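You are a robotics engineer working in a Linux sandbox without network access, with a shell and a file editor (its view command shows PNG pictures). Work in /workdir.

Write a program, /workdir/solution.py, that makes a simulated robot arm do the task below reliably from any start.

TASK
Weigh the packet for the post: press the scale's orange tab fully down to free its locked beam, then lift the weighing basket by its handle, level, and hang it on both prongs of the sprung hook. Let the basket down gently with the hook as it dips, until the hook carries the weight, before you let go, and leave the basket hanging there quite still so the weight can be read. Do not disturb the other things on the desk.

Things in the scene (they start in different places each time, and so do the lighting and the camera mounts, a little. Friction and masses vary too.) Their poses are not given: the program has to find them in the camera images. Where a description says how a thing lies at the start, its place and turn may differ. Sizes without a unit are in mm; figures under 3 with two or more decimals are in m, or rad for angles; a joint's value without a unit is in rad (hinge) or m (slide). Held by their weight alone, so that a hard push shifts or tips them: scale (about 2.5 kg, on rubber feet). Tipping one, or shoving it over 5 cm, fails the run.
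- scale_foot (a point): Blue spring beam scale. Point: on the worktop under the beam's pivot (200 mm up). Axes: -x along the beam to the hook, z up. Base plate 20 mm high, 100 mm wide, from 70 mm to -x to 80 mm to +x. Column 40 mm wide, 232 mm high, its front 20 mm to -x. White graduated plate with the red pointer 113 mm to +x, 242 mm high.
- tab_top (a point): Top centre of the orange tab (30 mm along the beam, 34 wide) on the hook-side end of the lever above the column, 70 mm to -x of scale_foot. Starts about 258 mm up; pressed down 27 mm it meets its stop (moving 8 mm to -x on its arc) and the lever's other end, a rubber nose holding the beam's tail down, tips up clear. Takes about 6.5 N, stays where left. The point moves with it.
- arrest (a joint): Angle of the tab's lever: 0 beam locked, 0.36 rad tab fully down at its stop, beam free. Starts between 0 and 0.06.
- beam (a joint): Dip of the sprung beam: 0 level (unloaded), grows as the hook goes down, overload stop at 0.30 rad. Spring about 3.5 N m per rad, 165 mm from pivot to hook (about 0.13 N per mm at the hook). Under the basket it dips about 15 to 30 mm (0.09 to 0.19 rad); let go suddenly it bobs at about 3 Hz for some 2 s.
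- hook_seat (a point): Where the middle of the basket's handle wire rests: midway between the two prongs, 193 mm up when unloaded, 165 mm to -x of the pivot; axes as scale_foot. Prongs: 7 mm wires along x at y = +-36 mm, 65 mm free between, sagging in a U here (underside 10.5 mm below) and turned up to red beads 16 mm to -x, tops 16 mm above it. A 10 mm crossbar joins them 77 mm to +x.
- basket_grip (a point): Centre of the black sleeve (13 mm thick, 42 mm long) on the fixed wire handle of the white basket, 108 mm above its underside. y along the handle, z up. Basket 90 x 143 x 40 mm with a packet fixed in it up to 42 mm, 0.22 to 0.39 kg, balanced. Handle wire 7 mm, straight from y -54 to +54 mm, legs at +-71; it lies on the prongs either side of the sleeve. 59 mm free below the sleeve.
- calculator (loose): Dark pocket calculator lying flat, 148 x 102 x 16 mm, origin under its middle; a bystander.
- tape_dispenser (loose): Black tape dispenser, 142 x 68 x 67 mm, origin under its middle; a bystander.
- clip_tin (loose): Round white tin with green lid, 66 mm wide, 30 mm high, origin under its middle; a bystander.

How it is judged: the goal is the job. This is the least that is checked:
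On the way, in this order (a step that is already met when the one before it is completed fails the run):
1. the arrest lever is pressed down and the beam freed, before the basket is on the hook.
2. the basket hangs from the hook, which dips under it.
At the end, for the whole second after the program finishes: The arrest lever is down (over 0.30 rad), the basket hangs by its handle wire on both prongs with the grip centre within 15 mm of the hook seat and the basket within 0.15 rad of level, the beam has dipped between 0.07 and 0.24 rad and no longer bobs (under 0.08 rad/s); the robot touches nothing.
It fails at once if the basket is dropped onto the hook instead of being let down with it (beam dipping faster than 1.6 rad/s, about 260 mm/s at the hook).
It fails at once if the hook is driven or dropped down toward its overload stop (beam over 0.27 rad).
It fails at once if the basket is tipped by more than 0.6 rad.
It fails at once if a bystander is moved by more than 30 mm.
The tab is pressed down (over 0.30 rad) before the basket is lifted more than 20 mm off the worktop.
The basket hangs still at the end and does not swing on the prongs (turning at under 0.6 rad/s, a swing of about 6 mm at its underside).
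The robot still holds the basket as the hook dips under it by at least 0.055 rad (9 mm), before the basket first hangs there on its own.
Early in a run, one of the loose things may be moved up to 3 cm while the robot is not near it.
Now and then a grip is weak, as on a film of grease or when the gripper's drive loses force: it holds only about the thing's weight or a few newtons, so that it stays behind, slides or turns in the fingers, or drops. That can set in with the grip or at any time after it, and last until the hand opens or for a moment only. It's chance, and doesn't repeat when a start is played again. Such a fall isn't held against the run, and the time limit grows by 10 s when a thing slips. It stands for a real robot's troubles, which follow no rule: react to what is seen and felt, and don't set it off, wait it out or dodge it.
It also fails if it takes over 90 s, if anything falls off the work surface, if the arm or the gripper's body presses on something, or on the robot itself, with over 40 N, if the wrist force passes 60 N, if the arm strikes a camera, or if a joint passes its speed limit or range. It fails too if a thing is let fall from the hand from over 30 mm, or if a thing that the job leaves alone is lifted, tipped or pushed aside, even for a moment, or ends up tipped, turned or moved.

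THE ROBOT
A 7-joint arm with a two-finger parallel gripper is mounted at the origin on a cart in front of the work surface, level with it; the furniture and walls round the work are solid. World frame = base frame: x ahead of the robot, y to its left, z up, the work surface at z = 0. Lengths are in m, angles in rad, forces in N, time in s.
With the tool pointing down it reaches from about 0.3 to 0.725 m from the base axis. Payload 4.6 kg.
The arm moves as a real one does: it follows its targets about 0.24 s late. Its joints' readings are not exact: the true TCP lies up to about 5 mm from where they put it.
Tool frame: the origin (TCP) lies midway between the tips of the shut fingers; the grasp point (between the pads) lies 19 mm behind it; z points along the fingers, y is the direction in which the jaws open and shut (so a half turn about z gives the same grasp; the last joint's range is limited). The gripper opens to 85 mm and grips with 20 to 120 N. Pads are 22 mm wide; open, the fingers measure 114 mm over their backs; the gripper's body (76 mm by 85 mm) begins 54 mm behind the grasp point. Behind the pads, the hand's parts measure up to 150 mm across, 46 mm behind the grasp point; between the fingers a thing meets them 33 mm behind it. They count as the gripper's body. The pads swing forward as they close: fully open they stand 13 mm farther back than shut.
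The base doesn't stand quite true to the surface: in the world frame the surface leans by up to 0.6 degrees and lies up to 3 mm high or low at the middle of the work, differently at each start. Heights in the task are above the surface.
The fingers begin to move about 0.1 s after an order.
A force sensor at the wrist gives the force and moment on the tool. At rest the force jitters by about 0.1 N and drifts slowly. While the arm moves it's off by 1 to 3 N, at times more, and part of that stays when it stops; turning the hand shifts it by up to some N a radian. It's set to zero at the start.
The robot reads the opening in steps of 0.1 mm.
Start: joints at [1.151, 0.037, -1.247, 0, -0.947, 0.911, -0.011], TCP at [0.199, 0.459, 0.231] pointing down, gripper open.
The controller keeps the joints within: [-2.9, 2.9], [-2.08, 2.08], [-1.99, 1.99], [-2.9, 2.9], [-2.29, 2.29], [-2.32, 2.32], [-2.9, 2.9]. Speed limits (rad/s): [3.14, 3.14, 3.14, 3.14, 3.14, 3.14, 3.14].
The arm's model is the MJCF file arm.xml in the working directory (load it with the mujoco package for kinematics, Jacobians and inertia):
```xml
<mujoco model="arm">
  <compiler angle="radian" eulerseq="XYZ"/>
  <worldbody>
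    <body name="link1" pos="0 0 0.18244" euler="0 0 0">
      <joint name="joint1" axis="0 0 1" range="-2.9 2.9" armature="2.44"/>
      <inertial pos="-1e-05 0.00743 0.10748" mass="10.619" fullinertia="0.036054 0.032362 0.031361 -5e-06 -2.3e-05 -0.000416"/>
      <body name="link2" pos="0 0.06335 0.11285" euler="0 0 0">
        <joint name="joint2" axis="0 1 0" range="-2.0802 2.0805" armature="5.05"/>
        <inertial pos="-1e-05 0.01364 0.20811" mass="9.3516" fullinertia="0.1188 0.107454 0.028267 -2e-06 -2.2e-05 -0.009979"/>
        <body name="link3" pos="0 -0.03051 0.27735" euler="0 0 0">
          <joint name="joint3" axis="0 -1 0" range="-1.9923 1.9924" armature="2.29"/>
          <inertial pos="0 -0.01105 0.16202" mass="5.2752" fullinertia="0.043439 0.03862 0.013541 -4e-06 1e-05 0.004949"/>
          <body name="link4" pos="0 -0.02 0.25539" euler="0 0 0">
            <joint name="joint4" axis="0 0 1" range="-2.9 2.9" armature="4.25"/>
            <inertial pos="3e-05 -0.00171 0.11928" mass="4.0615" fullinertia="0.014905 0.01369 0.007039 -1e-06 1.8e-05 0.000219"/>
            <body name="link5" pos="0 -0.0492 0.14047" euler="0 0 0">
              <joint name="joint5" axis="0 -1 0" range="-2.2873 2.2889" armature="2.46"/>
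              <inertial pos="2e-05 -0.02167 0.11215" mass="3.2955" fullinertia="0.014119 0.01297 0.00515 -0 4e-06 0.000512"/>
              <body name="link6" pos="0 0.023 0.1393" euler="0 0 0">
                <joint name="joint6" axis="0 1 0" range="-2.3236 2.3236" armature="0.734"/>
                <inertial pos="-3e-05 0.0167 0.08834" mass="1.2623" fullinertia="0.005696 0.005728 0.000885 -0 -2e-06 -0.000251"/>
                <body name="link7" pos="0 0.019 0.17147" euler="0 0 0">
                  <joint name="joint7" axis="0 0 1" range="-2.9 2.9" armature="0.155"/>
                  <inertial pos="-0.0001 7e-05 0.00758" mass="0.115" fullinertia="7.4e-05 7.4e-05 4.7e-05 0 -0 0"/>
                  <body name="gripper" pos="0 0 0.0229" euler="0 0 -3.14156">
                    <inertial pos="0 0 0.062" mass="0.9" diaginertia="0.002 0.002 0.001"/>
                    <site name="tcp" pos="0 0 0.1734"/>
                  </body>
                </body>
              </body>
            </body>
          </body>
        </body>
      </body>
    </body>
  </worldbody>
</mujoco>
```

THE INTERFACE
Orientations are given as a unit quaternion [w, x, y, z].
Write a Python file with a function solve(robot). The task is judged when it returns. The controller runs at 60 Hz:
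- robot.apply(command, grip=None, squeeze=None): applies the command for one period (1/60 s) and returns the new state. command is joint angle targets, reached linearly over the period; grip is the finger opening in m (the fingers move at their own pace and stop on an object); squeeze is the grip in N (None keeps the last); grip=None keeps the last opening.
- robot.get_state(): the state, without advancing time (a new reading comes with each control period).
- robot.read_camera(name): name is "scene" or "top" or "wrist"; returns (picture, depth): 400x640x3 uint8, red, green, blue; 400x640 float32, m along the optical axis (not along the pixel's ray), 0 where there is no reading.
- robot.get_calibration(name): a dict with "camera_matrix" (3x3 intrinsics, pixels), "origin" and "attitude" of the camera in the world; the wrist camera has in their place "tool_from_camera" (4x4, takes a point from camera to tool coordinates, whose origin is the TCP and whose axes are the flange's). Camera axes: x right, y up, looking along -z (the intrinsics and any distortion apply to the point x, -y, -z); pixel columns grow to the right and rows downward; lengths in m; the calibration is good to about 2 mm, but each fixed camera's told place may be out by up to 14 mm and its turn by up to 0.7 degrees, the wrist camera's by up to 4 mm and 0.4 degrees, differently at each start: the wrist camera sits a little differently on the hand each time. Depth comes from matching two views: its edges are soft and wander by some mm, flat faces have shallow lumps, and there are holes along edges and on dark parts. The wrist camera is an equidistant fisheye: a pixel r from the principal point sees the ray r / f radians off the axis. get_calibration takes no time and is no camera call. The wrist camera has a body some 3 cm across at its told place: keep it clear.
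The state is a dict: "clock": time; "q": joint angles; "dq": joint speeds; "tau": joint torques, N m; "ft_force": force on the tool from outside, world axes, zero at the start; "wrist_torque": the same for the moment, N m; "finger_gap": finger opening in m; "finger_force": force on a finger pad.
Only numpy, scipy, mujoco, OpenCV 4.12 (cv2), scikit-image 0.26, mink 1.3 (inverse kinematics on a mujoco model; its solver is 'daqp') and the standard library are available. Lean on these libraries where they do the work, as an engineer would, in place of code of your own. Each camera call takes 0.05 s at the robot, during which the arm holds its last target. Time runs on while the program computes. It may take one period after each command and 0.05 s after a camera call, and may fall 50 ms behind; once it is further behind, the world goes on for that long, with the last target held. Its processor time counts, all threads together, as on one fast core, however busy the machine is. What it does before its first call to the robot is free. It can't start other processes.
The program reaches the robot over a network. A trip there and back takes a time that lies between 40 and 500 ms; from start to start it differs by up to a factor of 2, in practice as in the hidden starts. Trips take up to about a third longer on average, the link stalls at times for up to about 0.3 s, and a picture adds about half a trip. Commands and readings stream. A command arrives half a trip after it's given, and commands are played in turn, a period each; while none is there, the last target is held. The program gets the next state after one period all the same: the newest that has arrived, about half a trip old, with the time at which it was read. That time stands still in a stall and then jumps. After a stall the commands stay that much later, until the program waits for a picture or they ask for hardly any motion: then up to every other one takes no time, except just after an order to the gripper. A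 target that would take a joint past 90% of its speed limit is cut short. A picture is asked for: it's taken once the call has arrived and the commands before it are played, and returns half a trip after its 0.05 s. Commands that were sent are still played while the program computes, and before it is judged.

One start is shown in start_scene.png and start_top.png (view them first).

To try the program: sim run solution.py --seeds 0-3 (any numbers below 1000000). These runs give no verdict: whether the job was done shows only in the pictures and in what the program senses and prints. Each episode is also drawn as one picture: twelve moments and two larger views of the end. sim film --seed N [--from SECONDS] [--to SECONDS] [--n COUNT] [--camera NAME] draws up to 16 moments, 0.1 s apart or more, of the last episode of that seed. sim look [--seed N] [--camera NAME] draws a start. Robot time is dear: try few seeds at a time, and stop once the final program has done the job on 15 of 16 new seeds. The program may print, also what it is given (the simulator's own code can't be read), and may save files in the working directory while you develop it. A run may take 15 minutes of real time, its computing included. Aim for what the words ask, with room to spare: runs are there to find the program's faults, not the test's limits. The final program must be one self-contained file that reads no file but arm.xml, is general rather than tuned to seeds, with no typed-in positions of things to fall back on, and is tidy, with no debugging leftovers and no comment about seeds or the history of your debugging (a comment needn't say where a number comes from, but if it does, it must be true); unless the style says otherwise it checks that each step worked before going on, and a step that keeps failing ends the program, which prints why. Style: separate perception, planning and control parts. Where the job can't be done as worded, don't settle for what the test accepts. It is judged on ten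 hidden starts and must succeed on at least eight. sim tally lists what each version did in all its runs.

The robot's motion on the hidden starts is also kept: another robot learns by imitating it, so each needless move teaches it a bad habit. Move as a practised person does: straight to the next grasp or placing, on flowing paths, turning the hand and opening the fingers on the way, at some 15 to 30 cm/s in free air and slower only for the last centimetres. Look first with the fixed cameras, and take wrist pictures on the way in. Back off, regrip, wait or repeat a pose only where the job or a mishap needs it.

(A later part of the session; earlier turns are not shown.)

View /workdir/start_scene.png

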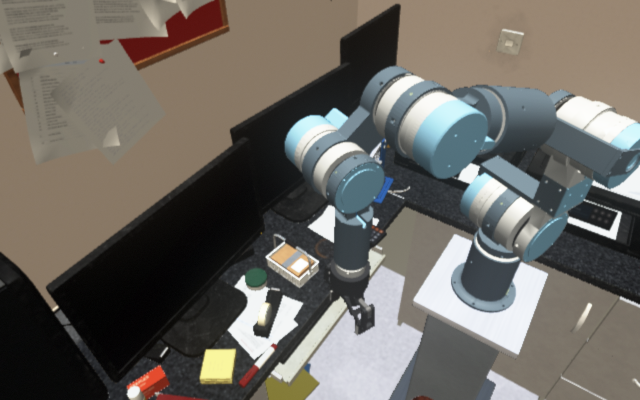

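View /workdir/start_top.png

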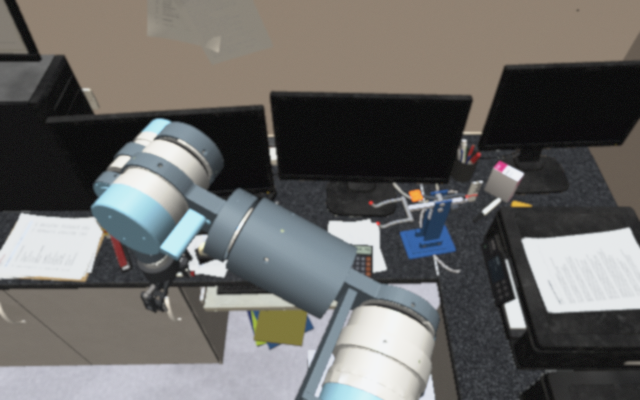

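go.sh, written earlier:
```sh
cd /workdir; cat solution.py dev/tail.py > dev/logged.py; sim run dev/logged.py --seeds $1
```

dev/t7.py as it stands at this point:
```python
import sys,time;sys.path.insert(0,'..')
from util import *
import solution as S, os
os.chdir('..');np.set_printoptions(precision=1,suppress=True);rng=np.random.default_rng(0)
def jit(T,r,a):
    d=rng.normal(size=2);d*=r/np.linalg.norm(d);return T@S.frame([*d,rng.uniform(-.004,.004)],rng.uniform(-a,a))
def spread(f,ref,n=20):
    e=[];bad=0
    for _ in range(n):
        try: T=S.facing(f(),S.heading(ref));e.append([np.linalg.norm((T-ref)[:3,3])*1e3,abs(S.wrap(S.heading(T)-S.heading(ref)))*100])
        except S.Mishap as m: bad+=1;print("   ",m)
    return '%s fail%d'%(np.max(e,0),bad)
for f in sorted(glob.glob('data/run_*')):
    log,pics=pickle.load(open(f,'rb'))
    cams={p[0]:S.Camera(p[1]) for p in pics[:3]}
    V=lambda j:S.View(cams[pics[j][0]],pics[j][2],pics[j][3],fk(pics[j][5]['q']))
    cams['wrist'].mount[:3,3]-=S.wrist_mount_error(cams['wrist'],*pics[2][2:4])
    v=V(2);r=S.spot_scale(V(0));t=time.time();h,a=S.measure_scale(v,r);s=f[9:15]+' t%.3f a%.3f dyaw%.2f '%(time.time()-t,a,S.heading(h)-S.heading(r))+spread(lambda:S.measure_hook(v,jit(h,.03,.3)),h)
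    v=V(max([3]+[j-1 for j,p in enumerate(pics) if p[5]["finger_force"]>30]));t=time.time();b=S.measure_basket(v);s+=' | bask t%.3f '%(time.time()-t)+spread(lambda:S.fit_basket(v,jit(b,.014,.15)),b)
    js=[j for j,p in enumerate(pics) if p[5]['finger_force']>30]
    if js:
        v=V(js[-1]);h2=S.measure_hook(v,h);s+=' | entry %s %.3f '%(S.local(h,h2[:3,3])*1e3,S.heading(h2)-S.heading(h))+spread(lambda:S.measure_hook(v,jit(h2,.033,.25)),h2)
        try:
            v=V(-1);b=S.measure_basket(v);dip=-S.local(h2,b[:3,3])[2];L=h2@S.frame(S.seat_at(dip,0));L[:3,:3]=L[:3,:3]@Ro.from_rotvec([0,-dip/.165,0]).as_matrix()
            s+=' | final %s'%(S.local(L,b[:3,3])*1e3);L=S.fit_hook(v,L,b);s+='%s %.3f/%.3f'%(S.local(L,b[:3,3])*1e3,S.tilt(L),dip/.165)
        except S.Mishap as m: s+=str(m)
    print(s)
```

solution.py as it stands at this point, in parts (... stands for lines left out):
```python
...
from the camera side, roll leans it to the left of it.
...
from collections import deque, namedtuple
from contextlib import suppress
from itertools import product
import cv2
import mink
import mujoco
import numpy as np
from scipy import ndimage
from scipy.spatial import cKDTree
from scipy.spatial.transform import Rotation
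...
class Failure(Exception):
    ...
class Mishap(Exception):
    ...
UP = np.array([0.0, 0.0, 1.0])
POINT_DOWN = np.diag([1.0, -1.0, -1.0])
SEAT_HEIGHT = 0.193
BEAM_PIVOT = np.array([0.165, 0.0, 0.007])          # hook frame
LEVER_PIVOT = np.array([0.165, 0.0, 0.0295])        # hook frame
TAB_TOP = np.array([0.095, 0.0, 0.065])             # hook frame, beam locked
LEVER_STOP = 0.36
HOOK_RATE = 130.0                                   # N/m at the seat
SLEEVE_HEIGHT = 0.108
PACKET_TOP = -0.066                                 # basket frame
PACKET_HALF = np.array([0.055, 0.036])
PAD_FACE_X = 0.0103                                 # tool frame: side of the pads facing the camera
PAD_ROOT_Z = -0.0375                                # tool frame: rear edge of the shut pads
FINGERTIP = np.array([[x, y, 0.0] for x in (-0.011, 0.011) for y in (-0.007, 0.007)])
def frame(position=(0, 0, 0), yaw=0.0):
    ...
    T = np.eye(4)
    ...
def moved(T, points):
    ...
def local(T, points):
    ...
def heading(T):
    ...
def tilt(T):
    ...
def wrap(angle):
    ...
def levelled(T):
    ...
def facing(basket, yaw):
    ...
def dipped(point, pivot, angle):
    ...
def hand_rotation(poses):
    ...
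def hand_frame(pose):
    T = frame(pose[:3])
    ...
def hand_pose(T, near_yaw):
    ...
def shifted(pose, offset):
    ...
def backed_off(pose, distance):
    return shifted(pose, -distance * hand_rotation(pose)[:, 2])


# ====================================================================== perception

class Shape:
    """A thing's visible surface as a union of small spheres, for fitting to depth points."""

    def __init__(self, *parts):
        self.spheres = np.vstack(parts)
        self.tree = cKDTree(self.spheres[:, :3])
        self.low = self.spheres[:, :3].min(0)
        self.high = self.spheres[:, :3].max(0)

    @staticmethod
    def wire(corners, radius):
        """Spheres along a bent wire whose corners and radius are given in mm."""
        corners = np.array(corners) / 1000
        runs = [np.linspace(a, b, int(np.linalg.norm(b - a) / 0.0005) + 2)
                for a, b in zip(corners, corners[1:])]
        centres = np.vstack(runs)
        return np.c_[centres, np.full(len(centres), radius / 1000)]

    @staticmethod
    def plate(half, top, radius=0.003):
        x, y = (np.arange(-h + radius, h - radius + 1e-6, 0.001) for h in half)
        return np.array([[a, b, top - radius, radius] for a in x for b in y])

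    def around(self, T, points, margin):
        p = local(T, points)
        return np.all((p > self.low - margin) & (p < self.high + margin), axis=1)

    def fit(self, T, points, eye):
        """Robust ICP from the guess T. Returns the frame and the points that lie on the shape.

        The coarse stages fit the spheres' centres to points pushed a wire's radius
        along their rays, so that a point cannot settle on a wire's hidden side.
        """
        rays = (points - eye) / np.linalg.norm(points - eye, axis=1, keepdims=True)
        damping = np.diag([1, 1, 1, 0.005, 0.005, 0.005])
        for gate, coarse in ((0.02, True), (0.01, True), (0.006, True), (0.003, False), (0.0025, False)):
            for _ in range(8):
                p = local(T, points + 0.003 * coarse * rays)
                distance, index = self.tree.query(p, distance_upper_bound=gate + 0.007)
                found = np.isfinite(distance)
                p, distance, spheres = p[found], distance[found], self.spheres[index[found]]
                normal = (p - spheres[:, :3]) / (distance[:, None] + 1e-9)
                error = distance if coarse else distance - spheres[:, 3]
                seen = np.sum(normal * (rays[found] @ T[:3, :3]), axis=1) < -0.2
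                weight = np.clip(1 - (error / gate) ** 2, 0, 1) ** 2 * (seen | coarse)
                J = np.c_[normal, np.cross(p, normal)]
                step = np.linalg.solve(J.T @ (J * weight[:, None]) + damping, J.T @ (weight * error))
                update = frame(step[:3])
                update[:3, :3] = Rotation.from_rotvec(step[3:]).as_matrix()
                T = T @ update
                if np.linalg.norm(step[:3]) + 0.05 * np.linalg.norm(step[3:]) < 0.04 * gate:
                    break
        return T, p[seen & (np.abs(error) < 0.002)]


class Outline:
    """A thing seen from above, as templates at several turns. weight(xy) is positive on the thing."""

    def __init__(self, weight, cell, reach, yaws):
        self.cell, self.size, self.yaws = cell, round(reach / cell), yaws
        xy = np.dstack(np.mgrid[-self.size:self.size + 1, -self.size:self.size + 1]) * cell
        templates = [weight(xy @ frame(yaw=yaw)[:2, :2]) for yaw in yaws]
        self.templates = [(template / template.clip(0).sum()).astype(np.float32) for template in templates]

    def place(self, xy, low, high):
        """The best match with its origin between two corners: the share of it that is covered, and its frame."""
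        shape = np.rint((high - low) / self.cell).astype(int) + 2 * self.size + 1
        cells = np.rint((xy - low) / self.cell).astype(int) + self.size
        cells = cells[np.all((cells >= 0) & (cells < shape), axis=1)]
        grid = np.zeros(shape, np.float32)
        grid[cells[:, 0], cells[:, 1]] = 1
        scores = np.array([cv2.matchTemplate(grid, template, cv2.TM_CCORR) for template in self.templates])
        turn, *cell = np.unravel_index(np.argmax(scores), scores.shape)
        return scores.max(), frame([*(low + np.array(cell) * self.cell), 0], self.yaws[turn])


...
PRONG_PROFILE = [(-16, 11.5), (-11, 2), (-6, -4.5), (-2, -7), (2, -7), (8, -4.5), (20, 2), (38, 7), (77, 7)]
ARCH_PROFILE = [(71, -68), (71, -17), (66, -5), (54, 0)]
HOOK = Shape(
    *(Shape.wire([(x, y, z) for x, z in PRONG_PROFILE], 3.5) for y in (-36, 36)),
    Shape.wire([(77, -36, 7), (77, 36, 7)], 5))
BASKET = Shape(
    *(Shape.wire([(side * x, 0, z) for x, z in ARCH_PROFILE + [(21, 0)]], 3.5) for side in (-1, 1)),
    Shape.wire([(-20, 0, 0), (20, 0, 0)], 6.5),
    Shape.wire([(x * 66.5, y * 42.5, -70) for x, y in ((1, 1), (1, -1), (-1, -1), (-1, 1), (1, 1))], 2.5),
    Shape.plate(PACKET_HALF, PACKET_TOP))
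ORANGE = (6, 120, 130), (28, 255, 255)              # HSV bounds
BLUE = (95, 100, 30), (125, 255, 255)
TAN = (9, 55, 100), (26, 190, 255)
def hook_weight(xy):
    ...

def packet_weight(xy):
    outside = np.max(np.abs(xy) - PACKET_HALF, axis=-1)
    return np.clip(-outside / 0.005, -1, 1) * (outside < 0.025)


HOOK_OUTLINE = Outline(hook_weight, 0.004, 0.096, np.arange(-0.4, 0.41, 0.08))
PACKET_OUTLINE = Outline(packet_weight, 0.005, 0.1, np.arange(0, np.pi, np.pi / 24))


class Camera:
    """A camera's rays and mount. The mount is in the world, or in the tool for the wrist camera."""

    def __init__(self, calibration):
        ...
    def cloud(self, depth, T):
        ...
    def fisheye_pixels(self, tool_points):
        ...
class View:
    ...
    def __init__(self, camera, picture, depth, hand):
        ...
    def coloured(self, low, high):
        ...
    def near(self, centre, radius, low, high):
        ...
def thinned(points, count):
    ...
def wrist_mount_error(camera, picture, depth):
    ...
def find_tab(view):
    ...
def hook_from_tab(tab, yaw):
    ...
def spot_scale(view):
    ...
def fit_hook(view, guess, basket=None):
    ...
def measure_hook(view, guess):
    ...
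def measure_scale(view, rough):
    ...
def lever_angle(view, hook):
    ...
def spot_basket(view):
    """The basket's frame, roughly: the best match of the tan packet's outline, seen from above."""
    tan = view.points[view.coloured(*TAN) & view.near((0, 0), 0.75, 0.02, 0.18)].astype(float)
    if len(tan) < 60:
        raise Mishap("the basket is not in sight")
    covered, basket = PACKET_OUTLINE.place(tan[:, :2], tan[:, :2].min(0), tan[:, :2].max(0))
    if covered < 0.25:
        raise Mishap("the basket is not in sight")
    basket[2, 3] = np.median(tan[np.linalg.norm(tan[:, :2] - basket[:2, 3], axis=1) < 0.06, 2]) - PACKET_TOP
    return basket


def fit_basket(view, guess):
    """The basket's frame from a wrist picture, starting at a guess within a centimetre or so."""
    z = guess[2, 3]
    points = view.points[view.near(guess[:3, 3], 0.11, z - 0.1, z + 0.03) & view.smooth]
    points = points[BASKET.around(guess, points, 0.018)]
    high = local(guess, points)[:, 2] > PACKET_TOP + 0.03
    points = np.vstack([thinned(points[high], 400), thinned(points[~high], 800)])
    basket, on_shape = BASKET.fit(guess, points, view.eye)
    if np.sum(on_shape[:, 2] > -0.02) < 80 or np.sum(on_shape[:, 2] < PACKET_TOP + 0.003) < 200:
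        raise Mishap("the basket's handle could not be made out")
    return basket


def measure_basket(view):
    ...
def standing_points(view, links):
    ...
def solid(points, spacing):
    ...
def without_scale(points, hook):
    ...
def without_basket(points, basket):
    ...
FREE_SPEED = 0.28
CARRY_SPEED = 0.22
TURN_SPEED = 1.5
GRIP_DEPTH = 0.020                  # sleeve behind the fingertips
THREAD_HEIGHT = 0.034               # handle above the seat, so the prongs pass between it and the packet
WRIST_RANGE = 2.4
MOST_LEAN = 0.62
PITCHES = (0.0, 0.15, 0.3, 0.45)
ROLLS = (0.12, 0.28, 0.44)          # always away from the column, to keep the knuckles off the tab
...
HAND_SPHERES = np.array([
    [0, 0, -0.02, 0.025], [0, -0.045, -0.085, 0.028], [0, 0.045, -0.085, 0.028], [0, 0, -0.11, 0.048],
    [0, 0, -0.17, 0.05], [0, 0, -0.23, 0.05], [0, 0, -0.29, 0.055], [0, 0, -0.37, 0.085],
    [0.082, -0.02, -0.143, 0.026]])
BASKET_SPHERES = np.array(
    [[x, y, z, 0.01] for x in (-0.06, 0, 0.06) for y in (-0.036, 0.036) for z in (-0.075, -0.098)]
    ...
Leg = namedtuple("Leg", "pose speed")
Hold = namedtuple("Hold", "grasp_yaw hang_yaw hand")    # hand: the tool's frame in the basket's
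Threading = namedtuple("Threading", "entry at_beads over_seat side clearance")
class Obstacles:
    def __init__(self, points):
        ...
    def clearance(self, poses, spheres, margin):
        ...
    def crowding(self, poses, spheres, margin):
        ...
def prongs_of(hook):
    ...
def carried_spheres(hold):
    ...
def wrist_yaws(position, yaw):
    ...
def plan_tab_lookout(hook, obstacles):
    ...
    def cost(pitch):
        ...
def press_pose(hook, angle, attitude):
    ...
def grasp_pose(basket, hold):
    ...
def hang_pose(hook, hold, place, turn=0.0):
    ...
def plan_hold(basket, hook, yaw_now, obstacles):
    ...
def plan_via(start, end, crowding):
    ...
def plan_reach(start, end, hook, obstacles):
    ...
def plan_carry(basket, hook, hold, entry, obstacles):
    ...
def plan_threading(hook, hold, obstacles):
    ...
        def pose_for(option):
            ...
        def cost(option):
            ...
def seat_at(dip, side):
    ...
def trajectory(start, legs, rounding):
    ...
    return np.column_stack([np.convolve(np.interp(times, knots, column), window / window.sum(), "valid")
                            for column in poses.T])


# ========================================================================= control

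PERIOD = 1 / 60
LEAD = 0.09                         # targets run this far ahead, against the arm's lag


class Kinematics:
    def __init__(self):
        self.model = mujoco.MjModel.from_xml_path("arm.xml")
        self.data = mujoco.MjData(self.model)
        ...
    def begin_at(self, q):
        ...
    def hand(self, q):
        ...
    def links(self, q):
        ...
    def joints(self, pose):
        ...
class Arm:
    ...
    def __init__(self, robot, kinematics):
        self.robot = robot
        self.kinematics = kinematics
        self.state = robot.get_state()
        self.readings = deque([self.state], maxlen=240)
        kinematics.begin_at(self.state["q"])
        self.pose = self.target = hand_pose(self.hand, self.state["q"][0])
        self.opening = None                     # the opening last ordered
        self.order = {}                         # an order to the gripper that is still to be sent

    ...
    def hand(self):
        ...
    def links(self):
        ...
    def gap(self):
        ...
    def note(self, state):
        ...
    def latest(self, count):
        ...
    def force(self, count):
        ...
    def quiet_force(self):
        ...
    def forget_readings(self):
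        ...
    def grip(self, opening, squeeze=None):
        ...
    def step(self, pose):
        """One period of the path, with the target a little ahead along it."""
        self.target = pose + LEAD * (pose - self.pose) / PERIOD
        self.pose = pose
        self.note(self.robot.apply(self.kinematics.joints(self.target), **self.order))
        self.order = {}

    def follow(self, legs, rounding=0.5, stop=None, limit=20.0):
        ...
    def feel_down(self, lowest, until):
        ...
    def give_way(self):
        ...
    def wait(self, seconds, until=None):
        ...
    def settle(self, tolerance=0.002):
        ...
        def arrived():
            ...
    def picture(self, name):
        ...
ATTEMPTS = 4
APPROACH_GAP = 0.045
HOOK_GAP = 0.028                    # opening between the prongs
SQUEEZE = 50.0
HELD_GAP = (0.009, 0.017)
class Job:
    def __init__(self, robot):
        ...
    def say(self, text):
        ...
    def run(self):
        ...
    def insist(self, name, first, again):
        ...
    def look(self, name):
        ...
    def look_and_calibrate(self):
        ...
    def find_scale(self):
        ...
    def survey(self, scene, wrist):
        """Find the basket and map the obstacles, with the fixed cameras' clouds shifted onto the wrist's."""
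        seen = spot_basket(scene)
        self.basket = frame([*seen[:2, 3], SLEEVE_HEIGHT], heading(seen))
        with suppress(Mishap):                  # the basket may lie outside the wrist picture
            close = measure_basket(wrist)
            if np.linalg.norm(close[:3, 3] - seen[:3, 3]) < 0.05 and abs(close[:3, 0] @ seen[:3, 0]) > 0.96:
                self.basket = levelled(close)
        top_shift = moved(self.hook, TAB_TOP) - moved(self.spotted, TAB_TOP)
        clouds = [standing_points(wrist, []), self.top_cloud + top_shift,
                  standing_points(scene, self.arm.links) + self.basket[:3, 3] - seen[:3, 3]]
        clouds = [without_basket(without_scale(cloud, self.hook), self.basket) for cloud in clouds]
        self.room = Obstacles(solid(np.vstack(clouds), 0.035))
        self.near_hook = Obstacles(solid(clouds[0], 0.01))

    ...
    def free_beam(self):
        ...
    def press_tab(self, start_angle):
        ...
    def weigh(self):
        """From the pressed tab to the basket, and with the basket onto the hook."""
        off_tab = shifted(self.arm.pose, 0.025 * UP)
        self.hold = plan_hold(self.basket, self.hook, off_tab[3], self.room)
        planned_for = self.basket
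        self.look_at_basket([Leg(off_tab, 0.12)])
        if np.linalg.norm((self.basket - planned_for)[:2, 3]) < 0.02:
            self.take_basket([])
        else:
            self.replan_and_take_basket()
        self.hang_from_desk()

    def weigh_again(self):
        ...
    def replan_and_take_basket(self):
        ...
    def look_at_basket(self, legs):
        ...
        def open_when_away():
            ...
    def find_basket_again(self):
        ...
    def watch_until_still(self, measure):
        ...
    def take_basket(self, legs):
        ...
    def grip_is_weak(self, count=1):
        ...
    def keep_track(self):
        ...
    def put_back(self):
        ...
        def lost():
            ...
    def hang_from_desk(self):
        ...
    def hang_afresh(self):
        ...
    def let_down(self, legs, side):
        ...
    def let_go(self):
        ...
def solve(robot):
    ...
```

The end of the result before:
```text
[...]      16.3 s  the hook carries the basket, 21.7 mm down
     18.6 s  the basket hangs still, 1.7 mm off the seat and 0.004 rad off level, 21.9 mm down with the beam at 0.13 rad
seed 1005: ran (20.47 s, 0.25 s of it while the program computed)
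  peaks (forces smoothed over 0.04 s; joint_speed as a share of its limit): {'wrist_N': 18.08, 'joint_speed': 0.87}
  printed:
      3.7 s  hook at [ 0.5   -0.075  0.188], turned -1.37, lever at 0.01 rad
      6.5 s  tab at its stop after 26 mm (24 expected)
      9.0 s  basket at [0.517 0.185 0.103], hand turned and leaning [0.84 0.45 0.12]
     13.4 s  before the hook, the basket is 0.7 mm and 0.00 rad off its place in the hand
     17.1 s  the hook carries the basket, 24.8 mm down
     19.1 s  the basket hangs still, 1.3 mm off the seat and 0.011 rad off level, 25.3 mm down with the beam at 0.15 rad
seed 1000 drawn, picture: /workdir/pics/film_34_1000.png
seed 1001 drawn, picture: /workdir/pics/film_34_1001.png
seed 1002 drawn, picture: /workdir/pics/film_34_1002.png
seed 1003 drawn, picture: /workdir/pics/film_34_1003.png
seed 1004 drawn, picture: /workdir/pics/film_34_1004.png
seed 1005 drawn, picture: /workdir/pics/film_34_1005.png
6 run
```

```bash
cd /workdir; sim film --seed 1000 --from 6 --to 11 --n 12 --camera top; bash dev/go.sh 1005
```

View /workdir/pics/film_34_1005.png

```text
picture: /workdir/pics/part_1_1000.png
seed 1005: ran (21.64 s, 0.34 s of it while the program computed)
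  peaks (forces smoothed over 0.04 s; joint_speed as a share of its limit): {'wrist_N': 18.07, 'joint_speed': 0.65}
  printed:
      3.7 s  hook at [ 0.5   -0.075  0.188], turned -1.37, lever at 0.01 rad
      6.4 s  tab at its stop after 26 mm (24 expected)
     10.6 s  basket at [0.517 0.185 0.103], hand turned and leaning [0.84 0.15 0.11]
     14.6 s  before the hook, the basket is 1.5 mm and 0.00 rad off its place in the hand
     18.1 s  the hook carries the basket, 24.6 mm down
     20.2 s  the basket hangs still, 1.7 mm off the seat and 0.013 rad off level, 25.6 mm down with the beam at 0.15 rad
    log 0.3198
seed 1005 drawn, picture: /workdir/pics/film_35_1005.png
1 run
```

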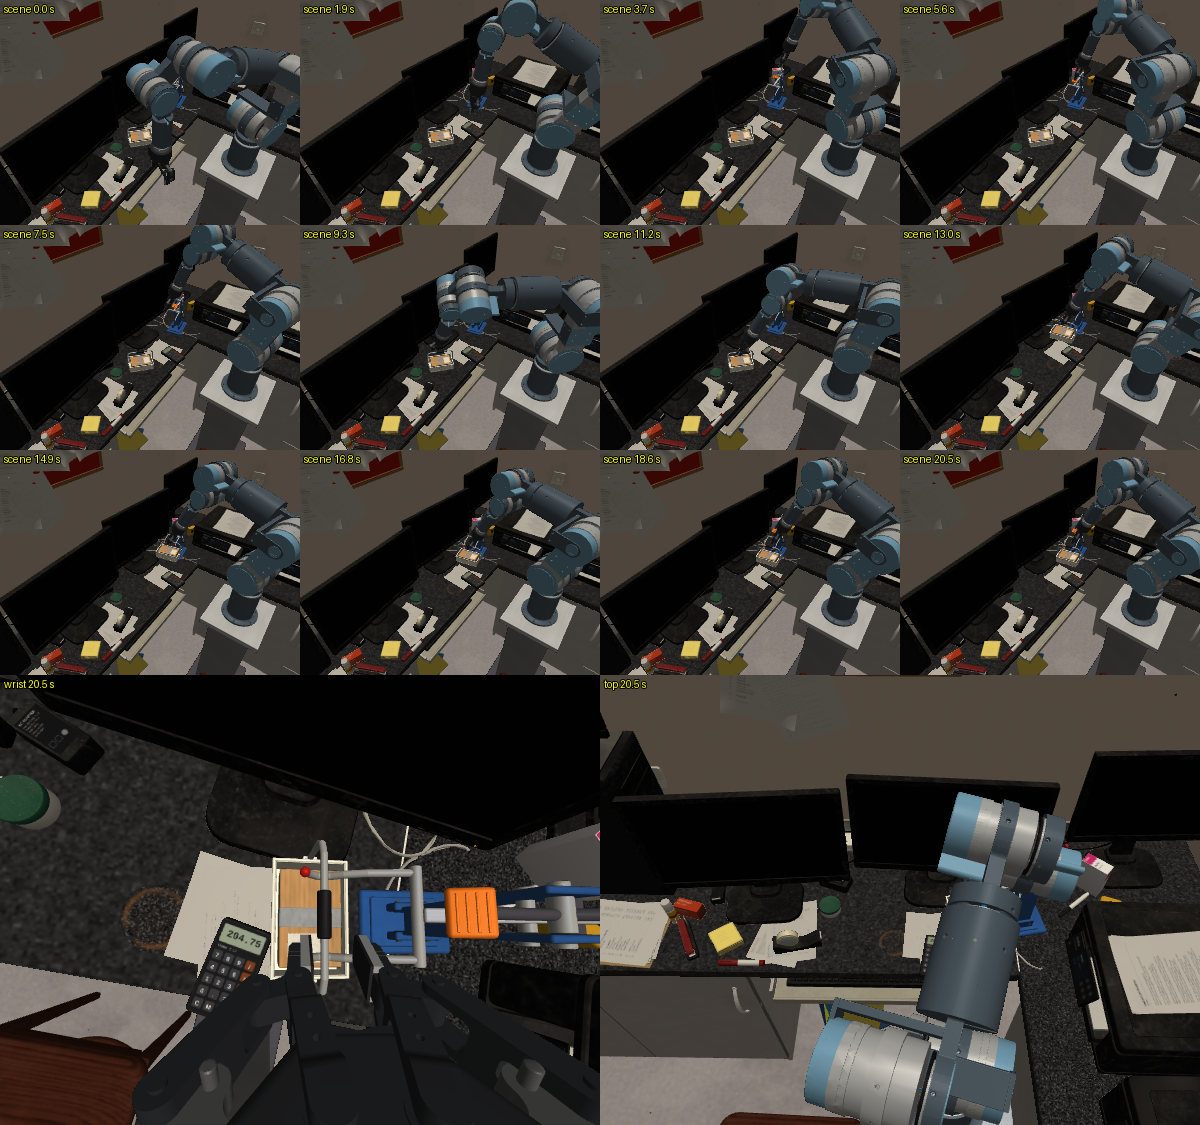

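```bash
cd /workdir/dev; cat > t10.py <<'E'
exec(open('t7.py').read().split("for f in")[0])
r=[]
for f in sorted(glob.glob('data/run_*')):
    log,pics=pickle.load(open(f,'rb'))
    cams={p[0]:S.Camera(p[1]) for p in pics[:3]}
    V=lambda j:S.View(cams[pics[j][0]],pics[j][2],pics[j][3],fk(pics[j][5]['q']))
    cams['wrist'].mount[:3,3]-=S.wrist_mount_error(cams['wrist'],*pics[2][2:4])
    v=V(1);s=S.spot_basket(v)
    try: b=S.measure_basket(V(3))
    except S.Mishap: b=s
    try: w=S.measure_basket(V(2));w='%s %.2f'%((w-b)[:3,3]*1e3,S.wrap(2*(S.heading(w)-S.heading(b)))/2)
    except S.Mishap as m: w=str(m)
    m=v.coloured(*S.TAN)&v.near(b[:3,3],.12,.02,.18);m2=v.coloured(*S.TAN)&v.near(b[:3,3],.08,-.02,.18)
    print(f[9:15],(s-b)[:3,3]*1e3,'%.2f'%(S.wrap(2*(S.heading(s)-S.heading(b)))/2),m.sum(),m2.sum(),np.percentile(v.points[m2][:,2]*1e3,[5,50,95]),'| wrist',w)
    im=pics[1][2].copy();im2=im.copy();im2[m]=(255,0,255);r.append(cv2.resize(np.vstack([im[210:310,250:350],im2[210:310,250:350]]),None,fx=2,fy=2,interpolation=0))
save('s',np.vstack([np.hstack(r[:7]),np.hstack(r[-7:])]))
E
python t10.py
```

View /workdir/pics/s.png

View /workdir/pics/part_1_1000.png

```text
0.2750 [-27.8 -40.9   4.8] 1.54 403 403 [32.6 45.8 50.4] | wrist [-4.1 -1.6  0. ] 0.01
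0.2797 [48.  -5.5  2.5] 1.54 420 420 [37.2 44.4 49.6] | wrist [ 14.8 -13.3  -0.4] 0.01
0.2800 [-17.4   3.1  -0.2] -0.02 415 415 [33.1 41.  58.4] | wrist [-3.2  0.1  3.2] 0.01
0.2803 [ 13.8  25.9 -12.3] -0.03 481 486 [19.3 25.5 56.4] | wrist the basket's handle could not be made out
0.2837 [0. 0. 0.] 0.00 347 369 [19.7 26.6 36.5] | wrist the basket's handle could not be made out
0.2867 [ -4.2 -11.1  11.5] -0.00 450 449 [41.1 49.5 54.8] | wrist [-2.6  3.   1.2] -0.01
0.2950 [20.4 10.5  7.1] 0.08 464 457 [35.8 42.4 57.1] | wrist [17.6  1.4  2.7] 0.01
0.2962 [-22.1  -4.9  -7. ] 0.08 359 363 [22.9 31.2 42.1] | wrist [-1.5  0.3  2.2] 0.02
0.2973 [-40.3  -5.   -3. ] -1.06 432 430 [31.2 37.5 42.5] | wrist [-3.4 -0.9  0.5] -0.00
0.2977 [ 5.1 11.6 -1.2] -0.05 436 436 [34.  38.7 48.9] | wrist [-2.6  0.5  2.5] -0.04
0.2993 [-14.5  24.1  -8.1] -0.11 479 462 [24.8 31.1 49.2] | wrist [-1.3 -0.7 -0. ] -0.02
0.3065 [-22.7  27.6   8.5] -1.51 599 630 [19.3 46.5 59.1] | wrist the basket's handle could not be made out
0.3071 [-24.2  14.9   0. ] 0.09 468 501 [ 9.1 40.6 56.8] | wrist [-11.8   2.1   0.7] 0.01
0.3107 [5.8 4.5 3.6] 0.07 488 486 [29.4 42.8 46.9] | wrist [-2.5 -1.5  1.7] -0.01
0.3198 [17.4 10.   6.3] -1.11 420 416 [32.2 42.8 47. ] | wrist [-0.8 -0.5  3.1] -0.00
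```

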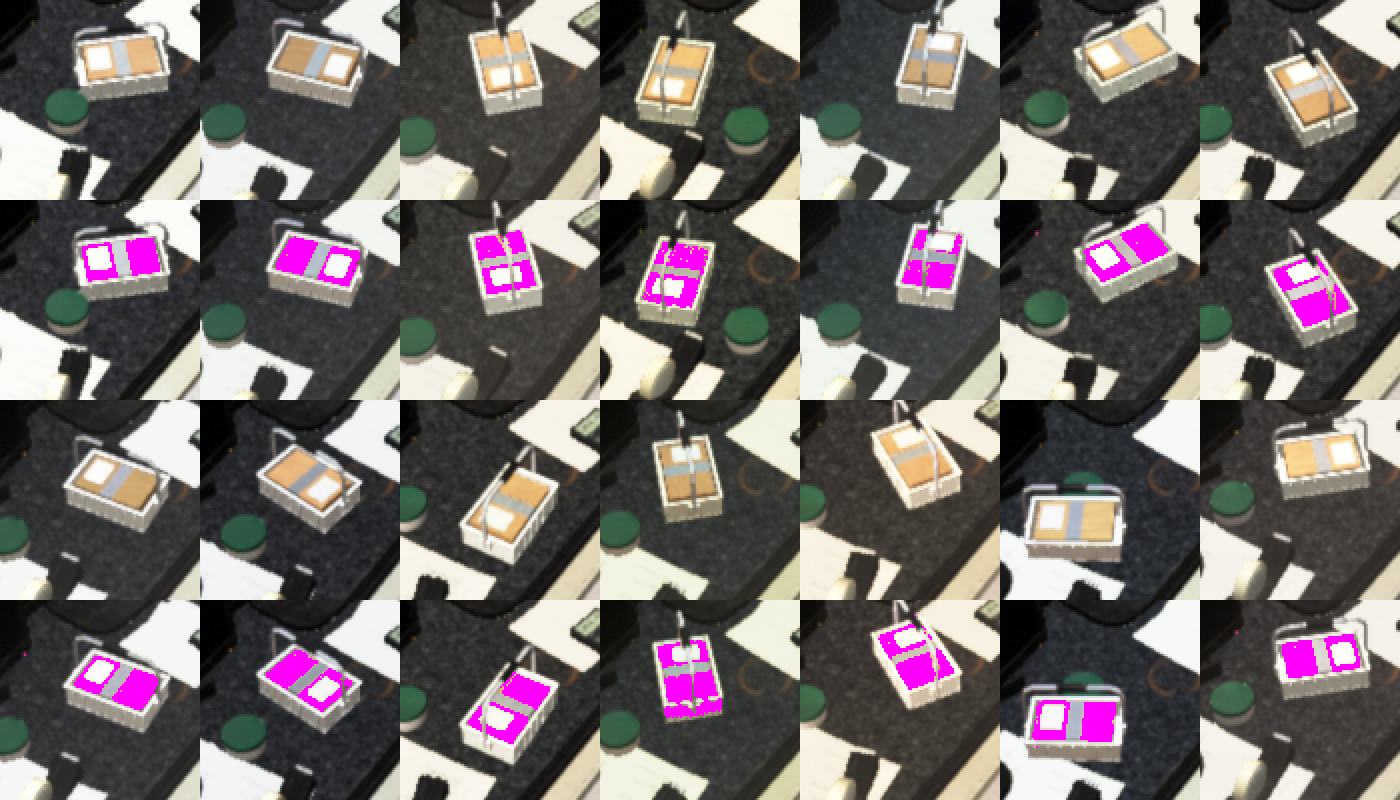

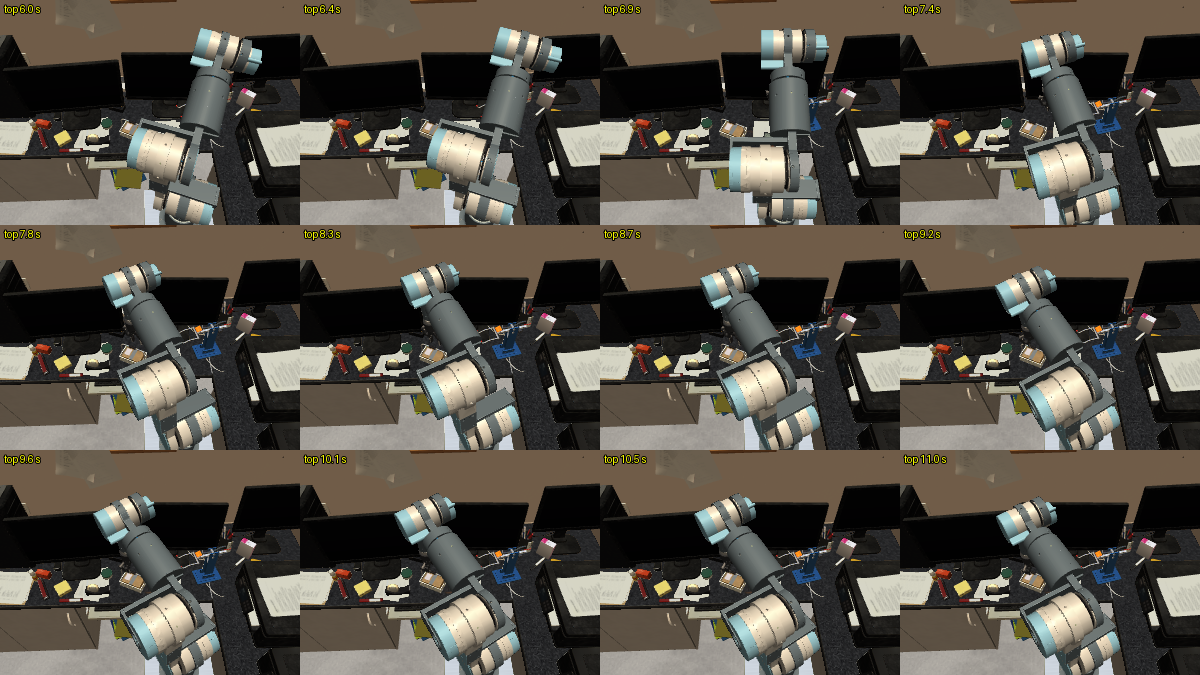

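```bash
cd /workdir; python - <<'E'
s=open('solution.py').read()
def rep(a,b):
    global s
    assert s.count(a)==1,a
    s=s.replace(a,b)
def between(a,b,new):
    global s
    i=s.index(a);j=s.index(b,i) if b else len(s);s=s[:i]+new+s[j:]
rep('''    """A thing seen from above, as templates at several turns. weight(xy) is positive on the thing."""

    def __init__(self, weight, cell, reach, yaws):
        self.cell, self.size, self.yaws = cell, round(reach / cell), yaws
''','''    """A thing seen from above, as templates at several turns.

    weight(xy) is positive on the thing. Gaps up to bridge wide among the points count as filled.
    """

    def __init__(self, weight, cell, reach, yaws, bridge=0.0):
        self.cell, self.size, self.yaws = cell, round(reach / cell), yaws
        self.bridge = cv2.getStructuringElement(cv2.MORPH_ELLIPSE, (2 * round(bridge / cell / 2) + 1,) * 2)
''')
rep('''        grid[cells[:, 0], cells[:, 1]] = 1
''','''        grid[cells[:, 0], cells[:, 1]] = 1
        grid = cv2.morphologyEx(grid, cv2.MORPH_CLOSE, self.bridge)
''')
rep("np.arange(0, np.pi, np.pi / 24))","np.arange(0, np.pi, np.pi / 24), bridge=0.04)")
rep("* (outside < 0.025)","* (outside < 0.04)")
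between("    tan = view.points[view.coloured(*TAN) & view.near((0, 0)","def fit_basket",'''    mask = view.coloured(*TAN) & view.near((0, 0), 0.75, 0.015, 0.18)
    tan, saturation = view.points[mask].astype(float), view.hsv[mask][:, 1]
    if len(tan) < 60:
        raise Mishap("the basket is not in sight")
    _, basket = PACKET_OUTLINE.place(tan[:, :2], tan[:, :2].min(0), tan[:, :2].max(0))

    # Match again without the pale, tinted walls, and with the depth's lumps ironed out.
    centre = basket[:2, 3]
    close = np.linalg.norm(tan[:, :2] - centre, axis=1) < 0.1
    tan = tan[close & (saturation > 0.7 * np.percentile(saturation[close], 70))]
    top = np.median(tan[:, 2])
    flat = view.eye + (tan - view.eye) * ((top - view.eye[2]) / (tan[:, 2:] - view.eye[2]))
    covered, basket = PACKET_OUTLINE.place(flat[:, :2], centre - 0.05, centre + 0.05)
    if covered < 0.35:
        raise Mishap("the basket is not in sight")
    basket[2, 3] = top - PACKET_TOP
    return basket


''')
rep("if np.linalg.norm(close[:3, 3] - seen[:3, 3]) < 0.05 and abs(close[:3, 0] @ seen[:3, 0]) > 0.96:","if np.linalg.norm(close[:3, 3] - seen[:3, 3]) < 0.05 and tilt(close) < 0.06:")
rep('''        planned_for = self.basket
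''','''        planned = grasp_pose(self.basket, self.hold)
''')
rep('''        if np.linalg.norm((self.basket - planned_for)[:2, 3]) < 0.02:
''','''        change = grasp_pose(self.basket, self.hold) - planned
        if np.linalg.norm(change[:2]) < 0.025 and abs(change[3]) < 0.3:
''')
rep('''        self.note(self.robot.apply(self.kinematics.joints(self.target), **self.order))
''','''        change = self.kinematics.joints(self.target) - self.command
        self.command = self.command + change / max(1.0, np.abs(change).max() / (JOINT_SPEED * PERIOD))
        self.note(self.robot.apply(self.command, **self.order))
''')
rep('''        self.opening = None   ''','''        self.command = np.array(self.state["q"])
        self.opening = None   ''')
rep("LEAD = 0.09 ","JOINT_SPEED = 2.3\nLEAD = 0.09 ")
open('solution.py','w').write(s)
E
cd dev; python t10.py | cut -c1-140; python t7.py | awk -F'|' '{print substr($1,1,7) $2 $4}'
```

```text
0.2750 [ 1.2 -1.   4.9] -0.03 403 403 [32.6 45.8 50.4] | wrist [-3.8 -1.2  0. ] 0.01
0.2797 [ -2.5 -15.5   3.2] -0.03 420 420 [37.2 44.4 49.6] | wrist [  4.1 -15.2  -0.2] 0.01
0.2800 [-15.3  -2.   -0.7] -0.01 415 415 [33.1 41.  58.4] | wrist [-3.3  0.   3.2] 0.01
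0.2803 [ 13.8  25.9 -12.7] -0.03 481 486 [19.3 25.5 56.4] | wrist [ 6.8 20.8  1.4] 0.01
0.2837 [0. 0. 0.] 0.00 347 369 [19.7 26.6 36.5] | wrist the basket's handle could not be made out
0.2867 [ -4.2 -11.1  11.2] -0.00 450 449 [41.1 49.5 54.8] | wrist [-2.6  2.9  1.2] -0.01
0.2950 [14.1 10.5  7.2] -0.05 464 457 [35.8 42.4 57.1] | wrist [18.1  1.4  2.8] 0.01
0.2962 [-17.1  -5.   -7.4] -0.05 359 363 [22.9 31.2 42.1] | wrist [-1.5  0.3  2.2] 0.02
0.2973 [-23.6   5.   -2.7] -0.01 432 430 [31.2 37.5 42.5] | wrist [-4.2 -1.   0.6] -0.00
0.2977 [ 5.8  6.7 -1.2] -0.05 436 436 [34.  38.7 48.9] | wrist [-2.6  0.6  2.5] -0.03
0.2993 [-14.5  24.   -8.1] -0.11 479 463 [24.8 31.  49.2] | wrist [-1.1 -0.4 -0. ] -0.02
0.3065 [ 2.3 -2.4 10.3] -0.07 599 630 [19.3 46.5 59.1] | wrist [-0.1 -0.4  0.1] -0.00
0.3071 [-14.2   9.9  -0.2] 0.09 468 501 [ 9.1 40.6 56.8] | wrist [-0.9 -3.2  0.9] 0.01
0.3107 [5.3 4.5 3.5] 0.07 488 486 [29.4 42.8 46.9] | wrist [-1.5 -1.   1.7] -0.01
0.3198 [  7.4 -10.    6.1] -0.06 420 416 [32.2 42.8 47. ] | wrist [-0.8 -0.6  3. ] -0.01
0.2750  bask t0.106 [0.5 0.4] fail0  final [-0.3  1.6 -0.1][-1.1  2.3  0.8] 0.161/0.141
0.2797  bask t0.172 [6.4 0.4] fail0  final [-83.6 -80.5 -17.5]the hook's prongs could not be made out
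0.2800  bask t0.093 [0.4 0.7] fail0
0.2803  bask t0.180 [0.3 0.3] fail0  final [ 0.3  1.  -0.2][-0.2  2.4 -0.2] 0.160/0.156
0.2837  bask t0.174 [0.3 0.6] fail0  final [ 0.2  1.3 -0.2][0.  2.1 0.2] 0.151/0.148
0.2867  bask t0.110 [0.2 0.5] fail0  final [ 0.1  0.7 -0.2][ 0.2  1.1 -0.1] 0.145/0.140
0.2950  bask t0.105 [0.4 0.3] fail0  final [ 0.1 -0.8 -0.1][ 0.1  0.1 -0.2] 0.121/0.125
0.2962  bask t0.104 [0.3 0.6] fail0  final [-0.1  0.6 -0.1][ 0.1  1.6 -0. ] 0.122/0.123
0.2973  bask t0.105 [0.4 1.4] fail0  final [ 0.3  0.4 -0.1][ 0.6  1.6 -0.2] 0.093/0.105
0.2977  bask t0.112 [0.6 0.4] fail0  final [ 0.2  1.3 -0.1][-0.5  1.7 -0. ] 0.124/0.126
0.2993  bask t0.102 [0.2 0.6] fail0  final [ 0.4  2.3 -0.2][ 0.3  2.9 -0.1] 0.124/0.130
0.3065  bask t0.094 [0.2 0.6] fail0  final [ 0.5  0.3 -0.2][ 0.1  1.  -0.2] 0.124/0.121
0.3071  bask t0.107 [0.5 0.6] fail0  final [ 0.5  1.6 -0.3][-0.6  2.4  0. ] 0.161/0.154
0.3107  bask t0.101 [0.5 0.7] fail0  final [ 0.4  0.8 -0.2][0.4 1.6 0. ] 0.148/0.152
0.3198  bask t0.172 [0.3 0.4] fail0  final [ 0.4  1.4 -0.3][0.4 1.6 0.1] 0.150/0.155
```

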